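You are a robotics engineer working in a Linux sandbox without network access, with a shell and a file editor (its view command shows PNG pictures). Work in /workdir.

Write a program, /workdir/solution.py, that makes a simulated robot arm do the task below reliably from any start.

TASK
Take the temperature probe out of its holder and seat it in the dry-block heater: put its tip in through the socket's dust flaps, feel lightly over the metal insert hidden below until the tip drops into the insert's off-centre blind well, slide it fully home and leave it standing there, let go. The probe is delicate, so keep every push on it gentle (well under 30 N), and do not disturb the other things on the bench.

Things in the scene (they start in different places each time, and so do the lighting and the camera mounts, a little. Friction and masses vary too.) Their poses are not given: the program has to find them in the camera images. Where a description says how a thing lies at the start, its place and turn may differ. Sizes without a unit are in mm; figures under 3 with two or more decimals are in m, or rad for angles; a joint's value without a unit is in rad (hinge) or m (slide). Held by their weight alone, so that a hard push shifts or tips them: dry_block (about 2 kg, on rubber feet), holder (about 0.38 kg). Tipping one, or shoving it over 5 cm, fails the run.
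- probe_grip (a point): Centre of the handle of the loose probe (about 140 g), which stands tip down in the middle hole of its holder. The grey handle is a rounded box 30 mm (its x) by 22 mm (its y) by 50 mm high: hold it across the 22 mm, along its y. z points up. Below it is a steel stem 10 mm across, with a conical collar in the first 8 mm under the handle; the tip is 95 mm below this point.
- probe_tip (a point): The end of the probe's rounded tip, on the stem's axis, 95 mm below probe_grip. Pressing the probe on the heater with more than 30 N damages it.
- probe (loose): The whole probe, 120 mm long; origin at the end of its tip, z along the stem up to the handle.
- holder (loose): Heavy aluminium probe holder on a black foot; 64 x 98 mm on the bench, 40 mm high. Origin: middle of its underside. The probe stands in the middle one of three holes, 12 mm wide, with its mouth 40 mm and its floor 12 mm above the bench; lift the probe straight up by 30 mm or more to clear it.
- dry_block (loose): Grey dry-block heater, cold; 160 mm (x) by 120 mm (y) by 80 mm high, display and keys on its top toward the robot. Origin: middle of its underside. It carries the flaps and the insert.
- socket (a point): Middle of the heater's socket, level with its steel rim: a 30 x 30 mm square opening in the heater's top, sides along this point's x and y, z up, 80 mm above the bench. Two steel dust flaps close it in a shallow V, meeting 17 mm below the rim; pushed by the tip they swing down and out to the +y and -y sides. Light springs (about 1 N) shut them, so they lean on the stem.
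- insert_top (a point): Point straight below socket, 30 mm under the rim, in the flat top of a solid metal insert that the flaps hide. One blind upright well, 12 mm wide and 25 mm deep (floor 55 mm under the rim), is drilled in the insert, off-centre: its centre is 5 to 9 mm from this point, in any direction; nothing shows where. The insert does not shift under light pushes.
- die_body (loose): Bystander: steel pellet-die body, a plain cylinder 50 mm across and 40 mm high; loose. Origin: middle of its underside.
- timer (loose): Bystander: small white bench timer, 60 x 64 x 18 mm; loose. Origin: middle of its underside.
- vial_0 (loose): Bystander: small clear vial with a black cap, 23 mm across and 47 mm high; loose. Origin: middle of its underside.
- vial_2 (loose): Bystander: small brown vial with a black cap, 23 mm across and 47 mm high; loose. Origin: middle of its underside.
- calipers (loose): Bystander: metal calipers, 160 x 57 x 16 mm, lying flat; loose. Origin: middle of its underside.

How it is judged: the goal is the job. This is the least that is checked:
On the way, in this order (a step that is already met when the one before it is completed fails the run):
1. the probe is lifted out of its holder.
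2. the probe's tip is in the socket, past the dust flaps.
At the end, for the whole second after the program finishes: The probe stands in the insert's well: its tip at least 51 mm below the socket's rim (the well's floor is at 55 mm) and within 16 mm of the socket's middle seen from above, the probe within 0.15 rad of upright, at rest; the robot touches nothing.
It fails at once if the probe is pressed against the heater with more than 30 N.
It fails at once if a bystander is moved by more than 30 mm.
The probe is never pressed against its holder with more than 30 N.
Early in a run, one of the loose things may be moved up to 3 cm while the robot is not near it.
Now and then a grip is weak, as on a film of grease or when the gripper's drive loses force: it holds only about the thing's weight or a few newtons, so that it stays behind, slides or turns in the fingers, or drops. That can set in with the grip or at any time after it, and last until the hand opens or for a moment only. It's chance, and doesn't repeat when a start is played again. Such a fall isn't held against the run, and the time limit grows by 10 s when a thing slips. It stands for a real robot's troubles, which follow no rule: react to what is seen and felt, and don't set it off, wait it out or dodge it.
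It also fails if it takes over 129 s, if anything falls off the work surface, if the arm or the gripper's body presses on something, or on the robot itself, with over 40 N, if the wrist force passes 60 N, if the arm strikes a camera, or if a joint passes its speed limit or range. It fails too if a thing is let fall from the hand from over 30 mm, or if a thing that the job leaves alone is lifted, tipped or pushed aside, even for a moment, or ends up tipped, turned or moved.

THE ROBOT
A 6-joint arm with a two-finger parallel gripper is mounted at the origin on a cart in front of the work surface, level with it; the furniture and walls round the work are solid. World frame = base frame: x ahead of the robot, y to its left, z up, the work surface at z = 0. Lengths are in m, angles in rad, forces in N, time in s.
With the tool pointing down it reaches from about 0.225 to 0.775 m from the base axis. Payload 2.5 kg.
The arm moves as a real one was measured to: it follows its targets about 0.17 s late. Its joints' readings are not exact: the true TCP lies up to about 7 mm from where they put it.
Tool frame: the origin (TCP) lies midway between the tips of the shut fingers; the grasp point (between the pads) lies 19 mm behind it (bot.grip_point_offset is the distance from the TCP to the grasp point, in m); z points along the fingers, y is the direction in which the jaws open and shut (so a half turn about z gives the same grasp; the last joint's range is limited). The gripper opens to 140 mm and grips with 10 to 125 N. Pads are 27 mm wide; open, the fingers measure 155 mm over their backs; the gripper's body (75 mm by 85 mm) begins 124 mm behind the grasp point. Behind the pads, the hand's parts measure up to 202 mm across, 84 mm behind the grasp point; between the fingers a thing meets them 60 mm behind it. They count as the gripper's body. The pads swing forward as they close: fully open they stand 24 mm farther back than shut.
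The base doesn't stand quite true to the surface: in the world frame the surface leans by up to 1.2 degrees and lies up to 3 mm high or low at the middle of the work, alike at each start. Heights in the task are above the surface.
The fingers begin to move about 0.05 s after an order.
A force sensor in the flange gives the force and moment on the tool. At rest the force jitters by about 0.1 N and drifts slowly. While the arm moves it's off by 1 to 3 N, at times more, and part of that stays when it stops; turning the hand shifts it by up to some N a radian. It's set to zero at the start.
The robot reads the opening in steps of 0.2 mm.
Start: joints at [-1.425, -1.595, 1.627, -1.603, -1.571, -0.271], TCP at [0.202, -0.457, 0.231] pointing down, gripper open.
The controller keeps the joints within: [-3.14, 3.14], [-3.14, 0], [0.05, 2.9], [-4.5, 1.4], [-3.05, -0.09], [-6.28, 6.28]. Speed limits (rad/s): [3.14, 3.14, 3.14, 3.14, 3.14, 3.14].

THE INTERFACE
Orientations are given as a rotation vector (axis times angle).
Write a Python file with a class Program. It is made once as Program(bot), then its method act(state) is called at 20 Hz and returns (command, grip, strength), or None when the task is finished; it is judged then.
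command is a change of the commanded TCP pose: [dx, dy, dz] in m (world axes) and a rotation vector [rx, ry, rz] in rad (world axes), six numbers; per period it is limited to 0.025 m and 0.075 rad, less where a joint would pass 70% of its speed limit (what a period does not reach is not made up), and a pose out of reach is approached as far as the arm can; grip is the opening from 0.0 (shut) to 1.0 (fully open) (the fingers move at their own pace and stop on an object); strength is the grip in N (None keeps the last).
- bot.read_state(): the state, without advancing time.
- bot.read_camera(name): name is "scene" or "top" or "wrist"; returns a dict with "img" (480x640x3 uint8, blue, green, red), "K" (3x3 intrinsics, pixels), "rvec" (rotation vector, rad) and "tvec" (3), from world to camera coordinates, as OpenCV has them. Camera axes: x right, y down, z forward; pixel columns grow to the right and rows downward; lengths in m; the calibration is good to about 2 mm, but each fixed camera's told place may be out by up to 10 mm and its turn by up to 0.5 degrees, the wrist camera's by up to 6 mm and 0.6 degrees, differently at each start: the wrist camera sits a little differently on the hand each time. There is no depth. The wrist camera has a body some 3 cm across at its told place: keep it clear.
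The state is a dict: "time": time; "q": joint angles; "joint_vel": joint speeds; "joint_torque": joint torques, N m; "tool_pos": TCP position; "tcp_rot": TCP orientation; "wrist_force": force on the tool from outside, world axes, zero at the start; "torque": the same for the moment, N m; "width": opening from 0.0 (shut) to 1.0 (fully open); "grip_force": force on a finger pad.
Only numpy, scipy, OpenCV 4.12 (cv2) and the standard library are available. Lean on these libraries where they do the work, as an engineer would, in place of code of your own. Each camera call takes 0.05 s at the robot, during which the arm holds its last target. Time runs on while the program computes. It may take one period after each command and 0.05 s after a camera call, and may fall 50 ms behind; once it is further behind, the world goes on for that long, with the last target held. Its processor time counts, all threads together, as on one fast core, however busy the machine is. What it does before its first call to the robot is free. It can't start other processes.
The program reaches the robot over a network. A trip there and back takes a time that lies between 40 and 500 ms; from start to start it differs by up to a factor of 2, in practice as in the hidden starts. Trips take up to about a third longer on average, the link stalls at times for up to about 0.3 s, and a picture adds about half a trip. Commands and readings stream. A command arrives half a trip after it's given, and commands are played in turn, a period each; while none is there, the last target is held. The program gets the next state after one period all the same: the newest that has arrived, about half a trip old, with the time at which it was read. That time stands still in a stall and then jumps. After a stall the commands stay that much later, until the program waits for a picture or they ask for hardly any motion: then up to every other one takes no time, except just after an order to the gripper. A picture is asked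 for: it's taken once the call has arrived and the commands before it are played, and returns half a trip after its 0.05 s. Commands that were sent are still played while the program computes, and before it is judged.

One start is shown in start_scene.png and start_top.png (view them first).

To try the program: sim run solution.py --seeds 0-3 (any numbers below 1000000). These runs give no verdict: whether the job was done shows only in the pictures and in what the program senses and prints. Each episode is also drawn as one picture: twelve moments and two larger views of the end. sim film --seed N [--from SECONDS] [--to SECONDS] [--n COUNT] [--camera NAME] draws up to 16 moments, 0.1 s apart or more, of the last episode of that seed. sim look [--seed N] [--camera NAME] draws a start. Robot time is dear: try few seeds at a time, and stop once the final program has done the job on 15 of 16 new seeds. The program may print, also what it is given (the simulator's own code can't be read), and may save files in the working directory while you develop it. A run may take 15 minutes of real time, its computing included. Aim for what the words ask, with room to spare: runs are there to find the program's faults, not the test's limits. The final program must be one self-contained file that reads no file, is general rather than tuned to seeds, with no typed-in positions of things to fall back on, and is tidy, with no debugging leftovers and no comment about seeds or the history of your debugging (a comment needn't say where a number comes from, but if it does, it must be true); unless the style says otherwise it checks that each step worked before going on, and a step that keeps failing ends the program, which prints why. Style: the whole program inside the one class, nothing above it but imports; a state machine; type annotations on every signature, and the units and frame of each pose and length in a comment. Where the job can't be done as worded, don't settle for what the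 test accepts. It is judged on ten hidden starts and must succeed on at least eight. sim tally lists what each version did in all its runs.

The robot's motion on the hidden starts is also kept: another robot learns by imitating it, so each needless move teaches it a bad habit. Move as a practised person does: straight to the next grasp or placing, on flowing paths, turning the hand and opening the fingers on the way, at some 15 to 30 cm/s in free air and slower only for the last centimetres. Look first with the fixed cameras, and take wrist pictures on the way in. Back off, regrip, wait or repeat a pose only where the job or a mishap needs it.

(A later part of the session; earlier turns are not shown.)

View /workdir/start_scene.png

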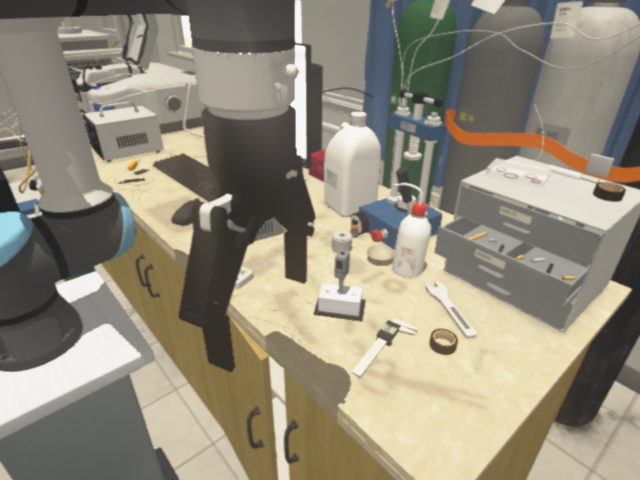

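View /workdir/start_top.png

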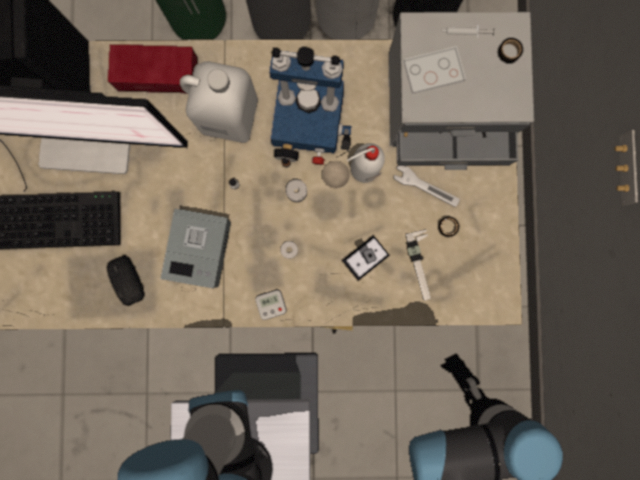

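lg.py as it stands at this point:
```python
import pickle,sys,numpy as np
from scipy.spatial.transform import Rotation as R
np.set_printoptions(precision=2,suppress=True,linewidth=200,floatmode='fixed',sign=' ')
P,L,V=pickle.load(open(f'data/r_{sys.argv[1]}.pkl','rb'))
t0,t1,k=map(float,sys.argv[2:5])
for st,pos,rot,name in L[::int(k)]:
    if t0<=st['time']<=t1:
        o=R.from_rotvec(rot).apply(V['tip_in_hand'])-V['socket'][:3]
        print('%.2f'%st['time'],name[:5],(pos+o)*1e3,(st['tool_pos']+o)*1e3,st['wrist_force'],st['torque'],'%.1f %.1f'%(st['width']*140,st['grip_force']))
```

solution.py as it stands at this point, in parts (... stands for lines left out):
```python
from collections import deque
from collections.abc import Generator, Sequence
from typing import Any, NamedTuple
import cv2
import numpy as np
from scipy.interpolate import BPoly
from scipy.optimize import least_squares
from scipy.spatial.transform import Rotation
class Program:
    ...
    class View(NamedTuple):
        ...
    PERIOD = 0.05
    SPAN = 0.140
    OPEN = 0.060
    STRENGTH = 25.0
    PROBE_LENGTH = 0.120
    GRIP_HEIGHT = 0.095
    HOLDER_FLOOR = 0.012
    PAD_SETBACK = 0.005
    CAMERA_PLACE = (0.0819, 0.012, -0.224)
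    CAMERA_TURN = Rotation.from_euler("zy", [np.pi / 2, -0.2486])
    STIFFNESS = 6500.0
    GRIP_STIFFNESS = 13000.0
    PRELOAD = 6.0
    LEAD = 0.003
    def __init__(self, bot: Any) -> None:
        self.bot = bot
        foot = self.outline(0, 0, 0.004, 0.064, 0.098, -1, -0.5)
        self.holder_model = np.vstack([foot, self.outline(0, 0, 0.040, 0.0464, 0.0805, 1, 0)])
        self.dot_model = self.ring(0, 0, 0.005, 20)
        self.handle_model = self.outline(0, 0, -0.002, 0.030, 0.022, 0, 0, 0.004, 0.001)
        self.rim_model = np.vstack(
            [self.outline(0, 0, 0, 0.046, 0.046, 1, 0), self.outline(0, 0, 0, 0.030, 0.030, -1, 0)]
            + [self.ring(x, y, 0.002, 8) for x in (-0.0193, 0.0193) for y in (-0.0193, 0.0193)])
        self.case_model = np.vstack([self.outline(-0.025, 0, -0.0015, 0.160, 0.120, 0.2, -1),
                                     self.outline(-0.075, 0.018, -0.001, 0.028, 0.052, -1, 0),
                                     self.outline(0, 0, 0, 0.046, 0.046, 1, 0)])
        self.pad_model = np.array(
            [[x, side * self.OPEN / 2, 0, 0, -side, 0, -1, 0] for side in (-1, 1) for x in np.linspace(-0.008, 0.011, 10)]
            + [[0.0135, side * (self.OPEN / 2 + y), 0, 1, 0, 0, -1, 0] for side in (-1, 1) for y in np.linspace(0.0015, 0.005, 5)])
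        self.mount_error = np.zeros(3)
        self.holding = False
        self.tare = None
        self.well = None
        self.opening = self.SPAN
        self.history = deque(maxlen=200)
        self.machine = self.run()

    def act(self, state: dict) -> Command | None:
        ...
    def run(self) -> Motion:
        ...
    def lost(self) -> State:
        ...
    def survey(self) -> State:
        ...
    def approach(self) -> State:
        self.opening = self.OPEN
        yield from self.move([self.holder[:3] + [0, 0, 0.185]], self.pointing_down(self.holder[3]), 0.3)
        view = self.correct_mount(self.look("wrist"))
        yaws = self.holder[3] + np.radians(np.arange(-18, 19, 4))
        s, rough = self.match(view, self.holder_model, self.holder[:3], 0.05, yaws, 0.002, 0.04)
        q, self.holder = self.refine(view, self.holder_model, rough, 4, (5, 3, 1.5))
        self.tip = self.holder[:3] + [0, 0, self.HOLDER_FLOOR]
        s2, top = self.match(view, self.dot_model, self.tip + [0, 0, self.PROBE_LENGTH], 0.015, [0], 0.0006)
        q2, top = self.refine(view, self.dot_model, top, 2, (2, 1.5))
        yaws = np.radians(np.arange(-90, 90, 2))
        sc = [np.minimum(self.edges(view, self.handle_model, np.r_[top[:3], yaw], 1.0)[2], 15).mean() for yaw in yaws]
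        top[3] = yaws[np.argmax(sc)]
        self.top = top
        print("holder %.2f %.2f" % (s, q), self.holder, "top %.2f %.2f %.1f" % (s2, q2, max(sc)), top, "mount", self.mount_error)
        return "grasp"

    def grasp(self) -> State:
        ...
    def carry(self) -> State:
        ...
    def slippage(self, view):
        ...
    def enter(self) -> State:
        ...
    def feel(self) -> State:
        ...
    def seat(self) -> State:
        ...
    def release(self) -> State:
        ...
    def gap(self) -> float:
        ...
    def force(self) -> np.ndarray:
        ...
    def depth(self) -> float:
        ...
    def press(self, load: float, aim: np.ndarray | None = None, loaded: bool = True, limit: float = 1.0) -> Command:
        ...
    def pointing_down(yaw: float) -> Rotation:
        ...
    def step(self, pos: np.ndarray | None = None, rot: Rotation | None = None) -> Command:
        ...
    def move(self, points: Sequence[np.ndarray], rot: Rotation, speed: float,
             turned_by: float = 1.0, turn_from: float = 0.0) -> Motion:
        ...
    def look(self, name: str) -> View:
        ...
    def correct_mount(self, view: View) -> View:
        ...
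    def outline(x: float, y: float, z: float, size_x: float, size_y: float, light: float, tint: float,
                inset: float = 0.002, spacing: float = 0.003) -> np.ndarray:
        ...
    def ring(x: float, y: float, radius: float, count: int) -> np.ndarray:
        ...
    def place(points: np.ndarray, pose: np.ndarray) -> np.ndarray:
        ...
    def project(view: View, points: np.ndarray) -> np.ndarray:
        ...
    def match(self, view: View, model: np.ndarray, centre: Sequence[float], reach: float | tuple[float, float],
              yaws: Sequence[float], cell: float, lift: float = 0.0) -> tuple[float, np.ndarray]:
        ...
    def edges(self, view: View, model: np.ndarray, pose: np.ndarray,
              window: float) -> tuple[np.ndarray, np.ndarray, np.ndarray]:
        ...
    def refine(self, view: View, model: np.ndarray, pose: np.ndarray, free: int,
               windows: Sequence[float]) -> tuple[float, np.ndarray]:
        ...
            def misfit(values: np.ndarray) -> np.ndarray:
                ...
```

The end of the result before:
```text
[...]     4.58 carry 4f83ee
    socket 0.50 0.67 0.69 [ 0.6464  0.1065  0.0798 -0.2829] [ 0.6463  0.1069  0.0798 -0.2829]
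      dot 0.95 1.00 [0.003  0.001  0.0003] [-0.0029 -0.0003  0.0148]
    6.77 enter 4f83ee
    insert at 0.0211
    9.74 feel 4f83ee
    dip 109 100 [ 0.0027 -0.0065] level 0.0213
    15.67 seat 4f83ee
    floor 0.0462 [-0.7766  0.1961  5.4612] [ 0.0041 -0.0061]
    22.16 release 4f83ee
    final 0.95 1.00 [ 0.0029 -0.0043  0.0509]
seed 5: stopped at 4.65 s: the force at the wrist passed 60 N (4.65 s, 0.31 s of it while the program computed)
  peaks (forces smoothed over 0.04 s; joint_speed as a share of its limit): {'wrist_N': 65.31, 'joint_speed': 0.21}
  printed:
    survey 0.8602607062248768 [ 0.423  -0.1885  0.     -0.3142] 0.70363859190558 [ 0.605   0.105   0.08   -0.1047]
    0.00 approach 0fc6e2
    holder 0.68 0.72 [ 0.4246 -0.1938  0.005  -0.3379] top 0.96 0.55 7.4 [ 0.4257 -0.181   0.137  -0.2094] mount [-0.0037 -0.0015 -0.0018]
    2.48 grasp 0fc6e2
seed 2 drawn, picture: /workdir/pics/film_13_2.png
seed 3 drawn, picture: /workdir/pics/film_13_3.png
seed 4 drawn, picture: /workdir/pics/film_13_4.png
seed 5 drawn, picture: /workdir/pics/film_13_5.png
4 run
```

```bash
cd /workdir; sim film --seed 5 --from 3.9 --to 4.65 --n 8 --camera wrist; python3 lg.py 4f83ee 3.8 11 2;  python3 lg.py b702d9 17 27 5
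```

View /workdir/pics/film_13_5.png

View /workdir/pics/film_13_4.png

```text
picture: /workdir/pics/part_0_5.png
3.88 grasp [-124.58 -394.47  -63.06] [-126.34 -394.04  -18.50] [ 2.29 -0.61 -0.38] [-0.05 -0.12  0.02] 49.9 0.0
3.97 grasp [-124.58 -394.47  -63.06] [-125.20 -394.37  -34.43] [ 2.56 -1.75 -0.77] [-0.04 -0.11  0.03] 49.9 0.0
3.97 grasp [-124.58 -394.47  -63.06] [-125.20 -394.37  -34.43] [ 2.56 -1.75 -0.77] [-0.04 -0.11  0.03] 49.9 0.0
4.19 grasp [-124.58 -394.47  -63.06] [-124.74 -394.38  -58.49] [ 2.40 -2.07 -0.79] [-0.04 -0.09  0.02] 49.9 0.0
4.29 grasp [-124.58 -394.47  -63.06] [-124.66 -394.42  -61.62] [ 2.55 -1.48 -0.65] [-0.03 -0.09  0.03] 49.9 0.0
4.38 grasp [-124.58 -394.47  -63.06] [-124.62 -394.44  -62.52] [ 2.48 -1.13  0.34] [-0.04 -0.09  0.03] 49.9 0.0
4.49 grasp [-124.58 -394.47  -63.06] [-124.59 -394.47  -62.92] [ 2.59 -0.90 -0.02] [-0.03 -0.09  0.02] 33.9 0.0
4.58 carry [-124.58 -394.47  -62.98] [-124.58 -394.50  -62.95] [ 1.89 -0.95  1.39] [ 0.08  0.06  0.01] 21.4 27.5
4.68 carry [-124.58 -394.47  -60.16] [-124.58 -394.48  -62.96] [ 2.24 -1.11  1.07] [ 0.09  0.07  0.01] 21.4 27.5
4.79 carry [-124.58 -394.46  -50.43] [-124.55 -394.49  -62.97] [ 2.37 -0.94  1.35] [ 0.12 -0.06  0.03] 21.4 25.3
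4.88 carry [-124.53 -394.18  -32.17] [-124.55 -394.46  -63.00] [ 2.14 -1.06  0.78] [ 0.08 -0.10  0.02] 21.9 6.8
4.99 carry [-123.84 -390.14   -7.43] [-124.55 -394.46  -63.01] [ 2.60 -0.74  1.01] [ 0.08 -0.10  0.03] 21.9 6.6
5.09 carry [-120.85 -372.48   13.28] [-124.55 -394.46  -62.96] [ 2.13 -0.74 -0.05] [ 0.04 -0.10  0.01] 21.9 6.5
5.15 carry [-116.45 -347.06   24.01] [-124.57 -394.39  -62.65] [ 2.31 -0.48 -0.67] [ 0.03 -0.09  0.02] 21.9 6.4
5.26 carry [-111.66 -320.14   30.15] [-124.45 -394.33  -59.04] [ 2.61 -1.71 -1.29] [-0.04 -0.09  0.02] 21.9 5.8
5.37 carry [-106.68 -292.84   34.12] [-124.13 -394.24  -48.44] [ 2.08 -0.85 -3.40] [-0.10 -0.21  0.02] 21.0 32.9
5.48 carry [-101.57 -265.38   36.83] [-123.24 -392.82  -27.46] [ 2.55 -2.68 -3.01] [-0.23 -0.07  0.03] 21.0 32.9
5.58 carry [ -96.37 -237.86   38.71] [-120.97 -384.71   -5.80] [ 2.74 -2.14 -0.47] [-0.33 -0.05  0.03] 21.0 32.9
5.68 carry [ -91.10 -210.34   39.97] [-117.12 -366.88   11.33] [ 2.68 -2.04 -0.48] [-0.19 -0.08  0.02] 21.0 32.9
5.79 carry [ -85.78 -182.81   40.74] [-112.03 -341.03   22.95] [ 2.22 -1.90 -0.21] [-0.10 -0.08  0.02] 21.0 33.0
5.88 carry [ -80.44 -155.29   41.10] [-107.70 -319.27   28.53] [ 1.81 -2.07 -1.71] [-0.06 -0.08  0.02] 21.0 33.0
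5.97 carry [ -75.10 -127.80   41.07] [-102.84 -294.65   32.73] [ 2.76 -1.92 -2.32] [-0.04 -0.08  0.03] 21.0 33.0
6.05 carry [ -69.77 -100.32   40.65] [ -98.37 -272.03   35.36] [ 2.90 -1.35 -1.95] [-0.04 -0.07  0.02] 21.0 33.0
6.19 carry [-64.48 -72.86  39.82] [ -91.16 -233.27   38.30] [ 1.41 -0.99 -1.47] [-0.02 -0.04  0.01] 21.0 32.9
6.28 carry [-59.26 -45.43  38.45] [ -86.33 -208.15   39.47] [ 0.75 -1.65 -1.55] [-0.00 -0.02  0.02] 21.0 32.9
6.38 carry [-54.40 -19.73  36.44] [ -81.19 -180.74   40.27] [ 2.68 -1.71 -1.99] [-0.00  0.00  0.02] 21.0 32.9
6.47 carry [-50.65  -0.03  33.87] [ -76.53 -155.60   40.62] [ 1.49 -2.21 -2.30] [ 0.00  0.02  0.02] 21.0 32.9
6.59 carry [-48.47  11.13  31.06] [ -70.80 -123.51   40.58] [ 1.10 -1.15 -1.96] [ 0.03  0.03  0.03] 21.0 32.9
6.67 carry [-47.78  14.31  28.63] [ -66.77 -100.59   40.23] [ 1.78 -1.64 -1.68] [ 0.04  0.04  0.00] 21.0 32.9
6.77 enter [-47.72  14.34  28.31] [-62.45 -75.33  39.43] [ 1.42 -0.98 -2.32] [ 0.07  0.06  0.01] 21.0 32.9
7.45 enter [-46.57  13.99  28.23] [-47.95  14.12  28.22] [ 1.11 -1.06 -1.71] [ 0.13  0.12  0.01] 21.0 32.9
7.56 enter [-42.59  12.79  27.89] [-47.89  14.27  28.15] [ 1.30 -0.78 -1.80] [ 0.12  0.12  0.01] 21.0 32.9
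7.67 enter [-35.13  10.55  27.01] [-47.88  14.34  28.13] [ 1.26 -1.02 -1.94] [ 0.12  0.13  0.01] 21.0 32.9
7.76 enter [-24.98   7.50  25.03] [-47.86  14.33  28.12] [ 1.64 -1.01 -2.13] [ 0.12  0.13  0.01] 21.0 32.9
7.87 enter [-14.22   4.27  20.99] [-47.43  14.18  28.10] [ 1.56 -0.94 -1.72] [ 0.14  0.15  0.00] 21.0 32.9
7.95 enter [-5.49  1.65 13.36] [-46.08  13.83  28.03] [ 0.84  0.07 -1.80] [ 0.14  0.19  0.01] 21.0 32.9
8.07 enter [-1.23  0.37  2.38] [-41.27  12.42  27.55] [ 1.21 -1.18 -1.96] [ 0.12  0.10  0.00] 21.0 32.9
8.15 enter [-0.16  0.05 -8.24] [-36.37  10.96  26.97] [ 0.50 -1.01 -1.28] [ 0.15  0.20 -0.01] 21.0 32.9
8.25 enter [ -0.01   0.00 -15.89] [-28.02   8.47  25.39] [ 1.05 -0.56 -0.75] [ 0.13  0.17  0.00] 21.0 32.9
8.32 enter [ -0.00   0.00 -19.88] [-20.70   6.27  23.01] [ 1.05 -0.24 -1.15] [ 0.12  0.14  0.01] 21.0 32.9
8.45 enter [ -0.00   0.00 -20.98] [-9.53  2.88 15.32] [ 1.10 -0.83 -1.03] [ 0.10  0.04  0.00] 21.0 32.9
8.55 enter [  0.00   0.00 -21.00] [-4.03  1.16  5.77] [ 1.31 -1.04 -1.72] [ 0.10  0.04  0.00] 21.0 32.9
8.67 enter [  0.00   0.00 -21.00] [-1.27  0.30 -5.76] [ 1.83 -0.65 -1.60] [ 0.11  0.10  0.02] 21.0 32.9
8.76 enter [  0.00   0.00 -21.00] [ -0.55   0.09 -12.95] [ 1.43 -0.70 -1.83] [ 0.11  0.11  0.01] 21.0 33.0
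8.86 enter [  0.00   0.00 -21.00] [ -0.30   0.03 -17.91] [ 1.27 -1.14 -1.83] [ 0.11  0.12  0.00] 21.0 33.0
8.95 enter [  0.00   0.00 -21.62] [ -0.24   0.00 -20.06] [ 1.42 -0.80 -1.27] [ 0.10  0.13  0.00] 21.0 33.0
9.05 enter [  0.00   0.00 -22.38] [ -0.19  -0.00 -20.88] [ 0.78 -0.58 -1.00] [ 0.10  0.15  0.01] 21.0 33.0
9.16 enter [  0.00   0.00 -22.97] [ -0.10  -0.01 -21.04] [ 0.93 -0.81 -0.43] [ 0.08  0.17  0.01] 21.0 33.0
9.26 enter [  0.00   0.00 -23.37] [ -0.09  -0.02 -21.09] [ 0.99 -0.80  0.17] [ 0.07  0.20 -0.00] 21.0 33.1
9.36 enter [  0.00   0.00 -23.65] [ -0.07  -0.03 -21.16] [ 1.31 -0.95  0.68] [ 0.06  0.22  0.01] 21.0 33.1
9.45 enter [  0.00   0.00 -23.89] [  0.02  -0.02 -21.39] [ 0.71 -1.03  3.08] [ 0.02  0.34  0.01] 21.0 33.4
9.57 enter [  0.00   0.00 -24.17] [  0.20  -0.05 -21.71] [-0.44 -1.17  7.52] [-0.04  0.60 -0.02] 21.0 33.9
9.65 enter [  0.00   0.00 -24.42] [  0.31  -0.04 -21.91] [-0.76 -1.00 10.43] [-0.08  0.78 -0.02] 21.0 34.2
9.74 feel [  0.00   0.00 -23.52] [  0.44  -0.05 -22.01] [-1.22 -1.18 12.67] [-0.11  0.92 -0.04] 21.0 34.5
9.84 feel [  0.00   0.00 -22.54] [  0.54  -0.05 -22.12] [-1.49 -0.93 14.52] [-0.13  1.00 -0.03] 21.0 34.7
9.94 feel [  0.00   0.00 -22.16] [  0.61  -0.06 -22.23] [-1.96 -0.75 16.31] [-0.16  1.12 -0.04] 21.0 34.9
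10.06 feel [  0.00   0.00 -22.00] [  0.71  -0.05 -22.33] [-1.86 -0.60 17.81] [-0.15  1.10 -0.04] 21.0 35.0
10.16 feel [  0.00   0.00 -21.88] [  0.78  -0.06 -22.36] [-1.97 -0.58 18.38] [-0.16  1.16 -0.04] 21.0 35.1
10.26 feel [  0.69  -0.11 -21.88] [  0.61  -0.03 -22.10] [-1.00 -0.88 12.17] [-0.06  0.75 -0.03] 21.0 34.5
10.36 feel [  1.39  -0.05 -21.89] [  0.43  -0.02 -21.84] [ 0.60 -0.90  7.17] [ 0.03  0.33 -0.00] 21.0 33.9
10.46 feel [  2.05   0.18 -21.91] [  0.34  -0.01 -21.64] [ 0.76 -0.70  5.07] [ 0.05  0.11  0.02] 21.0 33.7
10.56 feel [  2.64   0.54 -21.93] [  0.32  -0.01 -21.54] [ 1.72 -0.88  3.85] [ 0.08 -0.04  0.00] 21.0 33.6
10.65 feel [  3.15   1.02 -21.94] [  0.35  -0.03 -21.51] [ 0.96 -0.82  3.40] [ 0.10  0.03  0.01] 21.0 33.5
10.76 feel [  3.57   1.58 -21.96] [  0.72  -0.06 -21.53] [ 0.15 -0.75  4.08] [ 0.07  0.47 -0.00] 21.0 33.6
10.86 feel [  3.87   2.21 -21.97] [  1.29  -0.01 -21.52] [ 0.07 -0.87  3.97] [ 0.01  0.52 -0.02] 21.0 33.5
10.96 feel [  4.08   2.88 -21.99] [  1.94   0.13 -21.55] [ 0.17 -0.86  3.84] [-0.04  0.45 -0.02] 21.0 33.5
17.19 feel [  1.29  -6.88 -28.63] [ -3.37  -5.85 -28.16] [-1.73  1.81  5.73] [ 0.51  0.56  0.00] 21.4 27.6
17.43 feel [  2.95  -6.35 -28.62] [ -1.87  -6.57 -28.14] [-2.63  1.37  5.82] [ 0.44  0.72 -0.00] 21.4 27.6
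17.69 feel [  4.43  -5.42 -28.60] [ -0.08  -6.84 -28.15] [-1.31  0.84  4.68] [ 0.30  0.26 -0.00] 21.4 27.5
17.93 feel [  5.63  -4.15 -28.61] [  1.64  -6.80 -28.22] [ 0.75  1.23  1.58] [ 0.42 -0.45  0.03] 21.4 27.2
18.18 seat [  5.39  -4.06 -29.17] [  3.11  -6.20 -28.45] [-0.32  0.70  0.82] [ 0.33  0.05  0.00] 21.4 27.1
18.41 seat [  4.97  -4.91 -30.64] [  4.30  -5.36 -28.68] [-0.63 -0.08 -1.25] [ 0.22  0.15 -0.00] 21.4 26.8
18.68 seat [  4.95  -4.94 -31.43] [  5.50  -4.07 -28.83] [-0.68  0.10 -1.97] [ 0.09  0.18 -0.00] 21.4 26.7
18.91 seat [  4.95  -4.94 -31.88] [  5.31  -4.11 -29.37] [-0.31  0.39 -1.67] [ 0.21  0.14 -0.01] 21.4 26.8
19.15 seat [  4.95  -4.94 -32.86] [  4.92  -4.78 -30.68] [-0.25  0.54 -1.77] [ 0.28 -0.00 -0.00] 21.4 26.8
19.43 seat [  4.97  -4.92 -33.82] [  5.00  -4.82 -31.52] [ 0.26  0.54 -0.51] [ 0.40 -0.24  0.03] 21.4 26.9
19.67 seat [  5.02  -4.90 -34.45] [  5.08  -4.77 -32.00] [ 0.56  0.96 -0.66] [ 0.48 -0.39  0.03] 21.4 26.9
19.93 seat [  5.15  -4.82 -35.28] [  5.15  -4.73 -33.06] [ 1.20  1.72 -0.84] [ 0.62 -0.69  0.04] 21.4 26.8
20.18 seat [  5.31  -4.70 -36.16] [  5.21  -4.70 -33.87] [ 1.43  1.14 -1.06] [ 0.63 -0.74  0.05] 21.4 26.8
20.44 seat [  5.47  -4.59 -36.88] [  5.26  -4.63 -34.57] [ 1.08  1.59 -1.07] [ 0.64 -0.70  0.04] 21.4 26.8
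20.68 seat [  5.62  -4.48 -37.73] [  5.36  -4.58 -35.46] [ 1.15  1.18 -1.23] [ 0.57 -0.60  0.05] 21.4 26.8
20.88 seat [  5.74  -4.40 -38.52] [  5.45  -4.52 -36.12] [ 1.08  1.28 -1.02] [ 0.52 -0.49  0.03] 21.4 26.8
21.18 seat [  5.84  -4.33 -39.40] [  5.55  -4.43 -37.11] [ 0.39  0.99 -1.60] [ 0.41 -0.30  0.02] 21.4 26.8
21.43 seat [  5.91  -4.28 -40.27] [  5.65  -4.37 -37.98] [ 0.27  0.79 -1.43] [ 0.33 -0.17  0.01] 21.4 26.8
21.68 seat [  5.95  -4.26 -41.11] [  5.73  -4.32 -38.83] [-0.09  0.47 -1.38] [ 0.26 -0.06 -0.00] 21.4 26.8
21.93 seat [  5.96  -4.25 -41.96] [  5.77  -4.25 -39.71] [-0.35  0.45 -1.30] [ 0.22  0.03  0.01] 21.4 26.8
22.18 seat [  5.96  -4.24 -42.86] [  5.82  -4.23 -40.60] [-0.36  0.38 -1.33] [ 0.19  0.07 -0.00] 21.4 26.8
22.43 seat [  5.97  -4.24 -43.71] [  5.84  -4.21 -41.44] [-0.65  0.38 -1.25] [ 0.20  0.10  0.00] 21.4 26.8
22.66 seat [  5.97  -4.24 -44.57] [  5.84  -4.20 -42.24] [-0.45  0.40 -1.49] [ 0.19  0.10  0.00] 21.4 26.8
22.91 seat [  5.97  -4.24 -45.42] [  5.85  -4.20 -43.05] [-0.12  0.58 -1.66] [ 0.19  0.10  0.01] 21.4 26.8
23.19 seat [  5.97  -4.24 -46.24] [  5.84  -4.19 -44.01] [-0.21  0.55 -1.80] [ 0.19  0.10  0.00] 21.4 26.8
23.39 seat [  5.98  -4.23 -47.10] [  5.84  -4.20 -44.70] [-0.06  0.36 -1.35] [ 0.19  0.10  0.00] 21.4 26.8
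23.68 seat [  5.99  -4.23 -47.97] [  5.85  -4.19 -45.65] [-0.08  0.39 -1.86] [ 0.19  0.10 -0.01] 21.4 26.8
23.94 seat [  6.00  -4.22 -48.83] [  5.86  -4.19 -46.53] [-0.22  0.76 -1.26] [ 0.21  0.10 -0.00] 21.4 26.8
24.13 seat [  6.00  -4.21 -49.64] [  5.87  -4.17 -47.20] [-0.55  0.52 -1.62] [ 0.18  0.11 -0.00] 21.4 26.8
24.39 seat [  6.00  -4.21 -50.49] [  5.88  -4.18 -48.08] [-0.31  0.77 -1.61] [ 0.19  0.10  0.01] 21.4 26.8
24.62 seat [  6.00  -4.21 -51.28] [  5.88  -4.19 -48.89] [-0.46  0.39 -1.64] [ 0.19  0.11  0.00] 21.4 26.8
24.93 seat [  6.00  -4.21 -52.17] [  5.89  -4.17 -49.92] [-0.42  0.37 -1.77] [ 0.20  0.11  0.01] 21.4 26.8
25.15 seat [  6.01  -4.20 -53.01] [  5.88  -4.18 -50.64] [-0.26  0.85 -1.31] [ 0.19  0.12 -0.01] 21.4 26.8
25.43 seat [  6.01  -4.20 -53.81] [  5.89  -4.16 -51.57] [-0.45  0.55 -1.25] [ 0.19  0.12 -0.00] 21.4 26.8
25.64 seat [  6.01  -4.20 -54.66] [  5.88  -4.16 -52.29] [-0.37  0.51 -1.64] [ 0.19  0.11  0.01] 21.4 26.8
25.88 seat [  6.01  -4.20 -54.09] [  6.00  -4.19 -52.86] [-1.19  0.42  2.24] [ 0.17  0.35 -0.00] 21.4 27.2
26.18 relea [  6.01  -4.20 -52.66] [  6.24  -4.24 -53.27] [-2.07  0.95  7.85] [ 0.16  0.72 -0.01] 21.4 27.8
26.43 relea [  6.01  -4.20 -47.86] [  6.53  -4.28 -53.51] [-3.39  0.73 12.68] [ 0.16  1.01 -0.04] 21.4 28.3
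26.67 relea [  6.01  -4.20 -12.63] [  5.98  -4.20 -53.46] [-0.43  0.01 -0.07] [ 0.12  0.13  0.00] 47.9 0.0
26.93 relea [ 6.01 -4.20 25.63] [  5.97  -4.21 -52.64] [-0.40 -0.04 -0.51] [ 0.11  0.12 -0.00] 60.0 0.0
```

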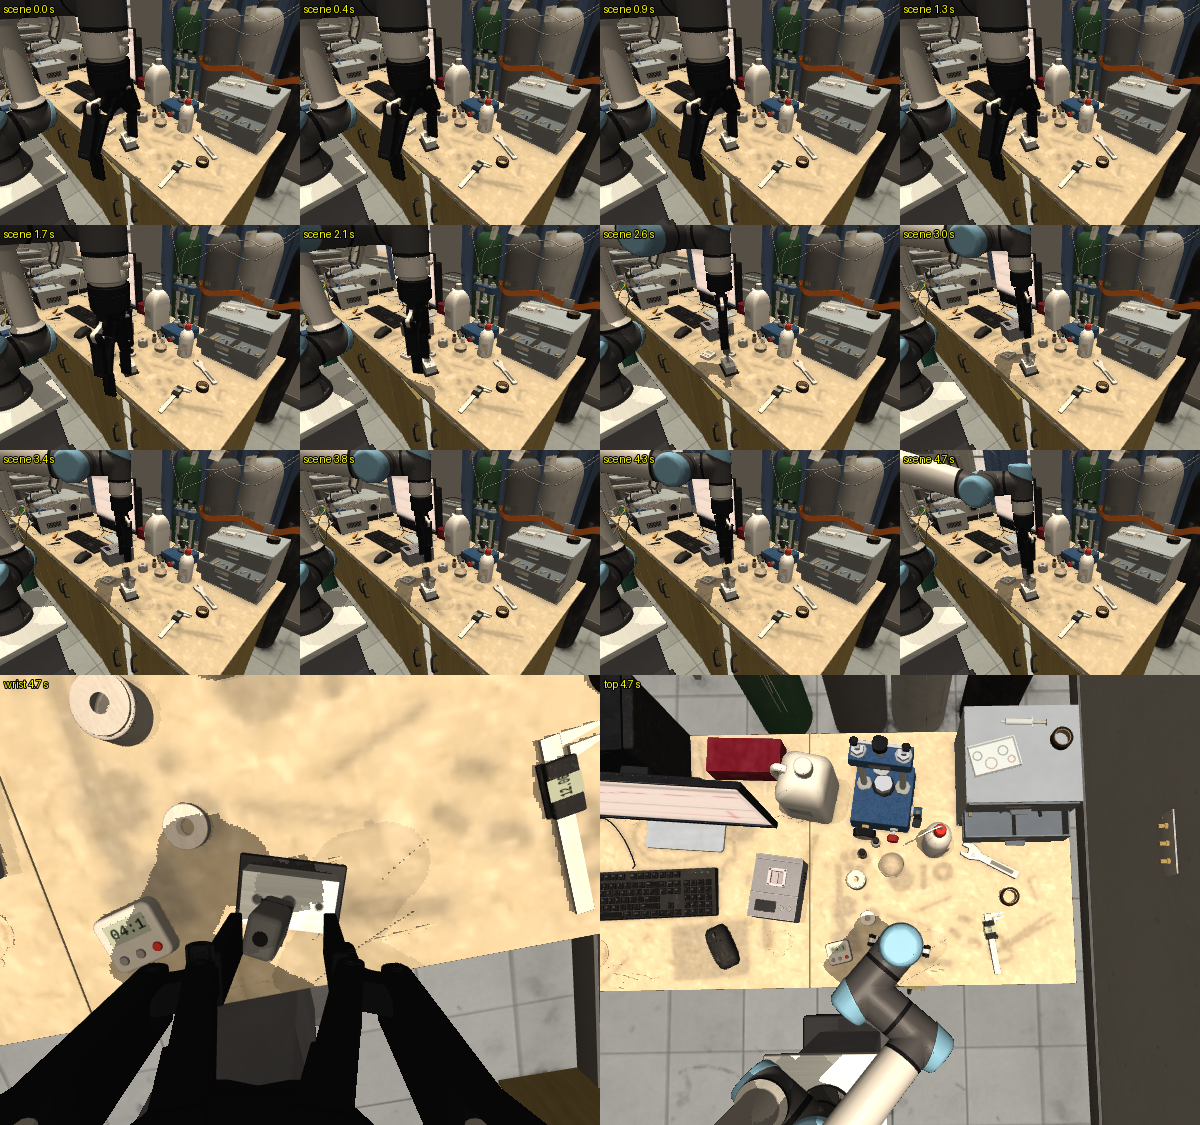

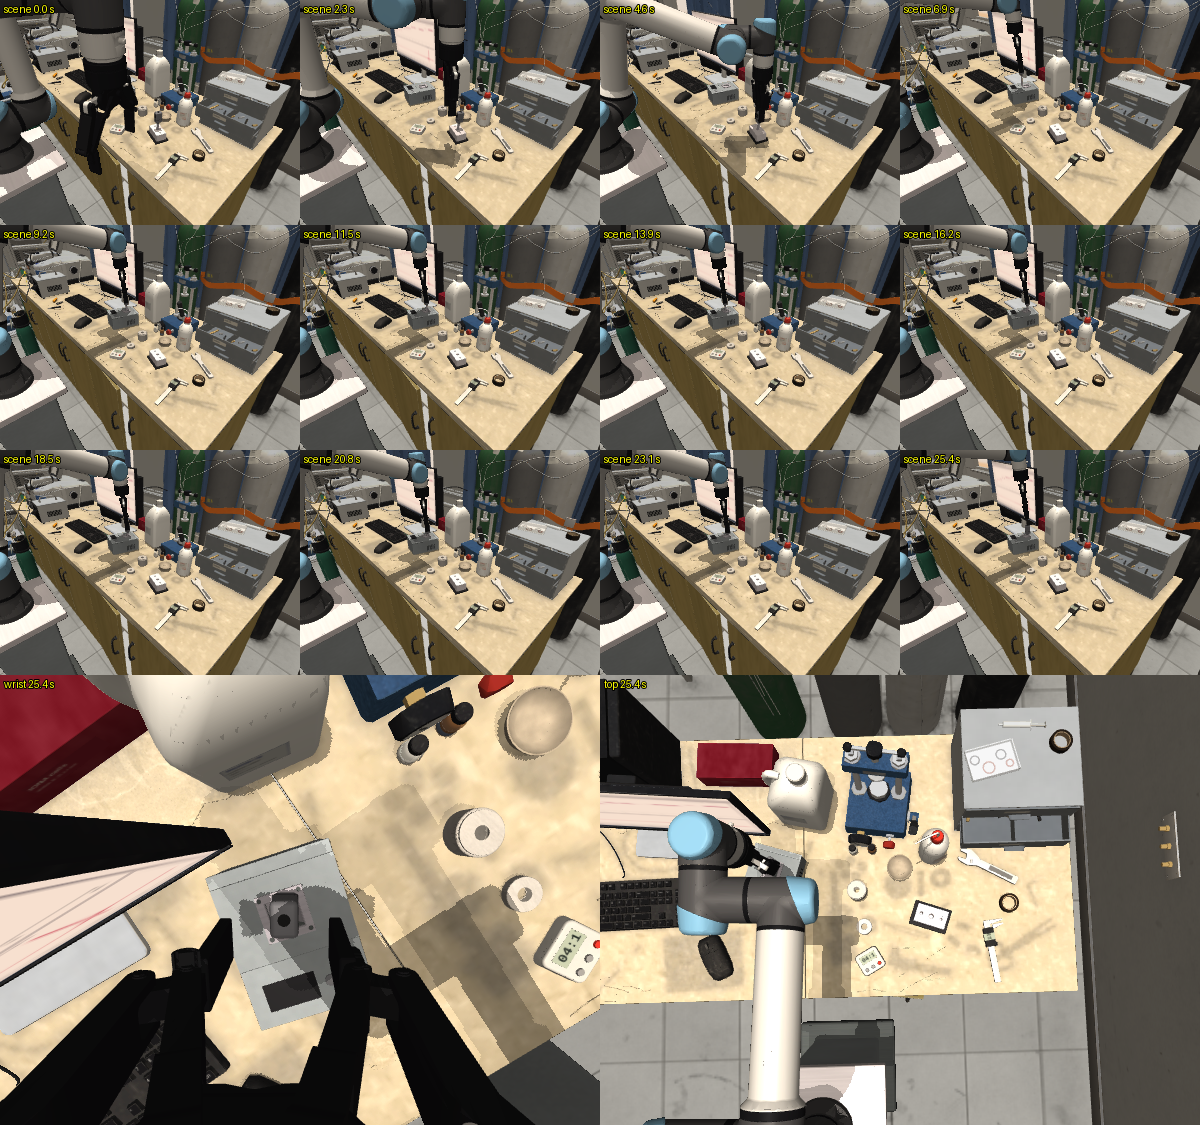

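```bash
cd /workdir; cat > t4.py <<'E'
import pickle,numpy as np,cv2,glob,sys
from solution import Program as P
from scipy.spatial.transform import Rotation as R
np.set_printoptions(precision=4,suppress=True)
class B:
    def read_camera(s,n): return s.v
b=B();p=P(b)
ims=[]
for f in sorted(glob.glob('data/r_*')):
    L,_,V=pickle.load(open(f,'rb'))
    if len(L)<2: continue
    b.v=L[1];p.mount_error=V['mount_error'];v=p.look('wrist');top=V['top']
    c=np.round(p.project(v,top[:3])).astype(int);k=5;sz=45
    M=np.array([[k,0,-k*(c[0]-sz)],[0,k,-k*(c[1]-sz)]],float)
    im=cv2.warpAffine(v.image,M,(2*sz*k,2*sz*k),flags=cv2.INTER_CUBIC)
    for u in p.project(v,p.place(np.vstack([p.handle_model,p.dot_model])[:,:3],top))@M[:,:2].T+M[:,2]: cv2.circle(im,tuple(np.round(u).astype(int)),1,(0,0,255),-1)
    cv2.putText(im,f[7:13],(5,20),0,.7,(255,0,0),2);ims.append(im)
ims+=[ims[0]*0]*(-len(ims)%4)
cv2.imwrite('m.png',np.vstack([np.hstack(ims[i:i+4]) for i in range(0,len(ims),4)]))
E
python3 t4.py; for s in $(seq 10 39); do sim look --seed $s --camera top; done > looks.txt
cat > t5.py <<'E'
import pickle,numpy as np,cv2,glob
from solution import Program as P
np.set_printoptions(precision=3,suppress=True)
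class B:
    def read_camera(s,n): return s.v
b=B();p=P(b);base=pickle.load(open('data/s_b702d9.pkl','rb'))['top'];ims=[]
for l in open('looks.txt'):
    b.v=dict(base,img=cv2.imread(l.split()[1]));v=p.look('top');yaws=np.radians(np.arange(-90,90,6))
    s1,h=p.match(v,p.holder_model,[0.5,-0.08,0],(0.2,0.42),yaws,0.0035,0.025)
    s2,k=p.match(v,p.case_model,[0.5,-0.08,0.08],(0.2,0.42),yaws,0.005)
    print('%.2f %.2f'%(s1,s2),h,k);im=v.image.copy()
    for m,q in((p.holder_model,h),(p.case_model,k)):
        for u in p.project(v,p.place(m[::2,:3],q)).round().astype(int): im[u[1],u[0]]=(0,0,255)
    ims.append(im[130:330,130:470])
cv2.imwrite('m2.png',np.vstack([np.hstack(ims[i:i+5]) for i in range(0,len(ims),5)]))
E
python3 t5.py
```

View /workdir/m.png

View /workdir/m2.png

```text
0.85 0.71 [ 0.458 -0.269  0.     0.209] [ 0.585  0.1    0.08  -0.209]
0.81 0.78 [ 0.465 -0.286  0.    -0.209] [ 0.62  -0.02   0.08  -0.314]
0.89 0.71 [ 0.384 -0.185  0.    -0.209] [ 0.66   0.105  0.08  -0.209]
0.83 0.72 [ 0.409 -0.213  0.    -0.314] [ 0.635  0.125  0.08  -0.105]
0.66 0.68 [ 0.388 -0.353  0.     0.314] [0.5   0.155 0.08  0.314]
0.83 0.76 [ 0.409 -0.272  0.     0.209] [ 0.615  0.035  0.08  -0.314]
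0.84 0.73 [ 0.433 -0.363  0.     0.419] [ 0.575  0.105  0.08  -0.105]
0.79 0.74 [ 0.465 -0.363  0.    -0.105] [ 0.635 -0.02   0.08  -0.105]
0.82 0.66 [ 0.559 -0.248  0.     0.105] [ 0.655  0.045  0.08  -0.314]
0.80 0.68 [ 0.549 -0.23   0.     0.105] [ 0.675  0.09   0.08  -0.314]
0.82 0.80 [ 0.545 -0.279  0.     0.524] [0.475 0.065 0.08  0.   ]
0.88 0.69 [ 0.374 -0.251  0.    -0.628] [ 0.655  0.12   0.08  -0.314]
0.83 0.73 [ 0.552 -0.202  0.     0.419] [0.64  0.095 0.08  0.105]
0.77 0.74 [ 0.612 -0.108  0.    -0.524] [ 0.545  0.03   0.08  -0.314]
0.89 0.77 [ 0.412 -0.22   0.    -0.209] [0.48  0.055 0.08  0.   ]
0.79 0.72 [ 0.458 -0.262  0.     0.419] [ 0.49   0.095  0.08  -0.105]
0.88 0.74 [ 0.465 -0.23   0.    -0.524] [0.565 0.035 0.08  0.105]
0.77 0.76 [ 0.581 -0.314  0.    -0.105] [ 0.605  0.02   0.08  -0.209]
0.77 0.75 [ 0.486 -0.374  0.     0.524] [ 0.6    0.09   0.08  -0.314]
0.86 0.72 [ 0.391 -0.265  0.     0.314] [ 0.555  0.1    0.08  -0.209]
0.84 0.82 [ 0.496 -0.307  0.    -0.628] [0.57 0.02 0.08 0.  ]
0.80 0.78 [ 0.545 -0.279  0.     0.105] [0.665 0.125 0.08  0.   ]
0.85 0.71 [ 0.433 -0.307  0.    -0.314] [ 0.505  0.07   0.08  -0.105]
0.85 0.68 [ 0.426 -0.363  0.     0.105] [ 0.63   0.14   0.08  -0.209]
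0.81 0.76 [ 0.549 -0.286  0.     0.524] [0.57  0.125 0.08  0.105]
0.70 0.72 [ 0.416 -0.419  0.     0.314] [0.645 0.085 0.08  0.314]
0.84 0.75 [ 0.517 -0.339  0.     0.209] [ 0.52 -0.02  0.08  0.  ]
0.86 0.65 [ 0.441 -0.209  0.    -0.419] [0.475 0.045 0.08  0.105]
0.81 0.70 [ 0.538 -0.29   0.    -0.105] [0.515 0.12  0.08  0.105]
0.78 0.77 [ 0.528 -0.328  0.    -0.524] [ 0.615  0.04   0.08  -0.105]
```

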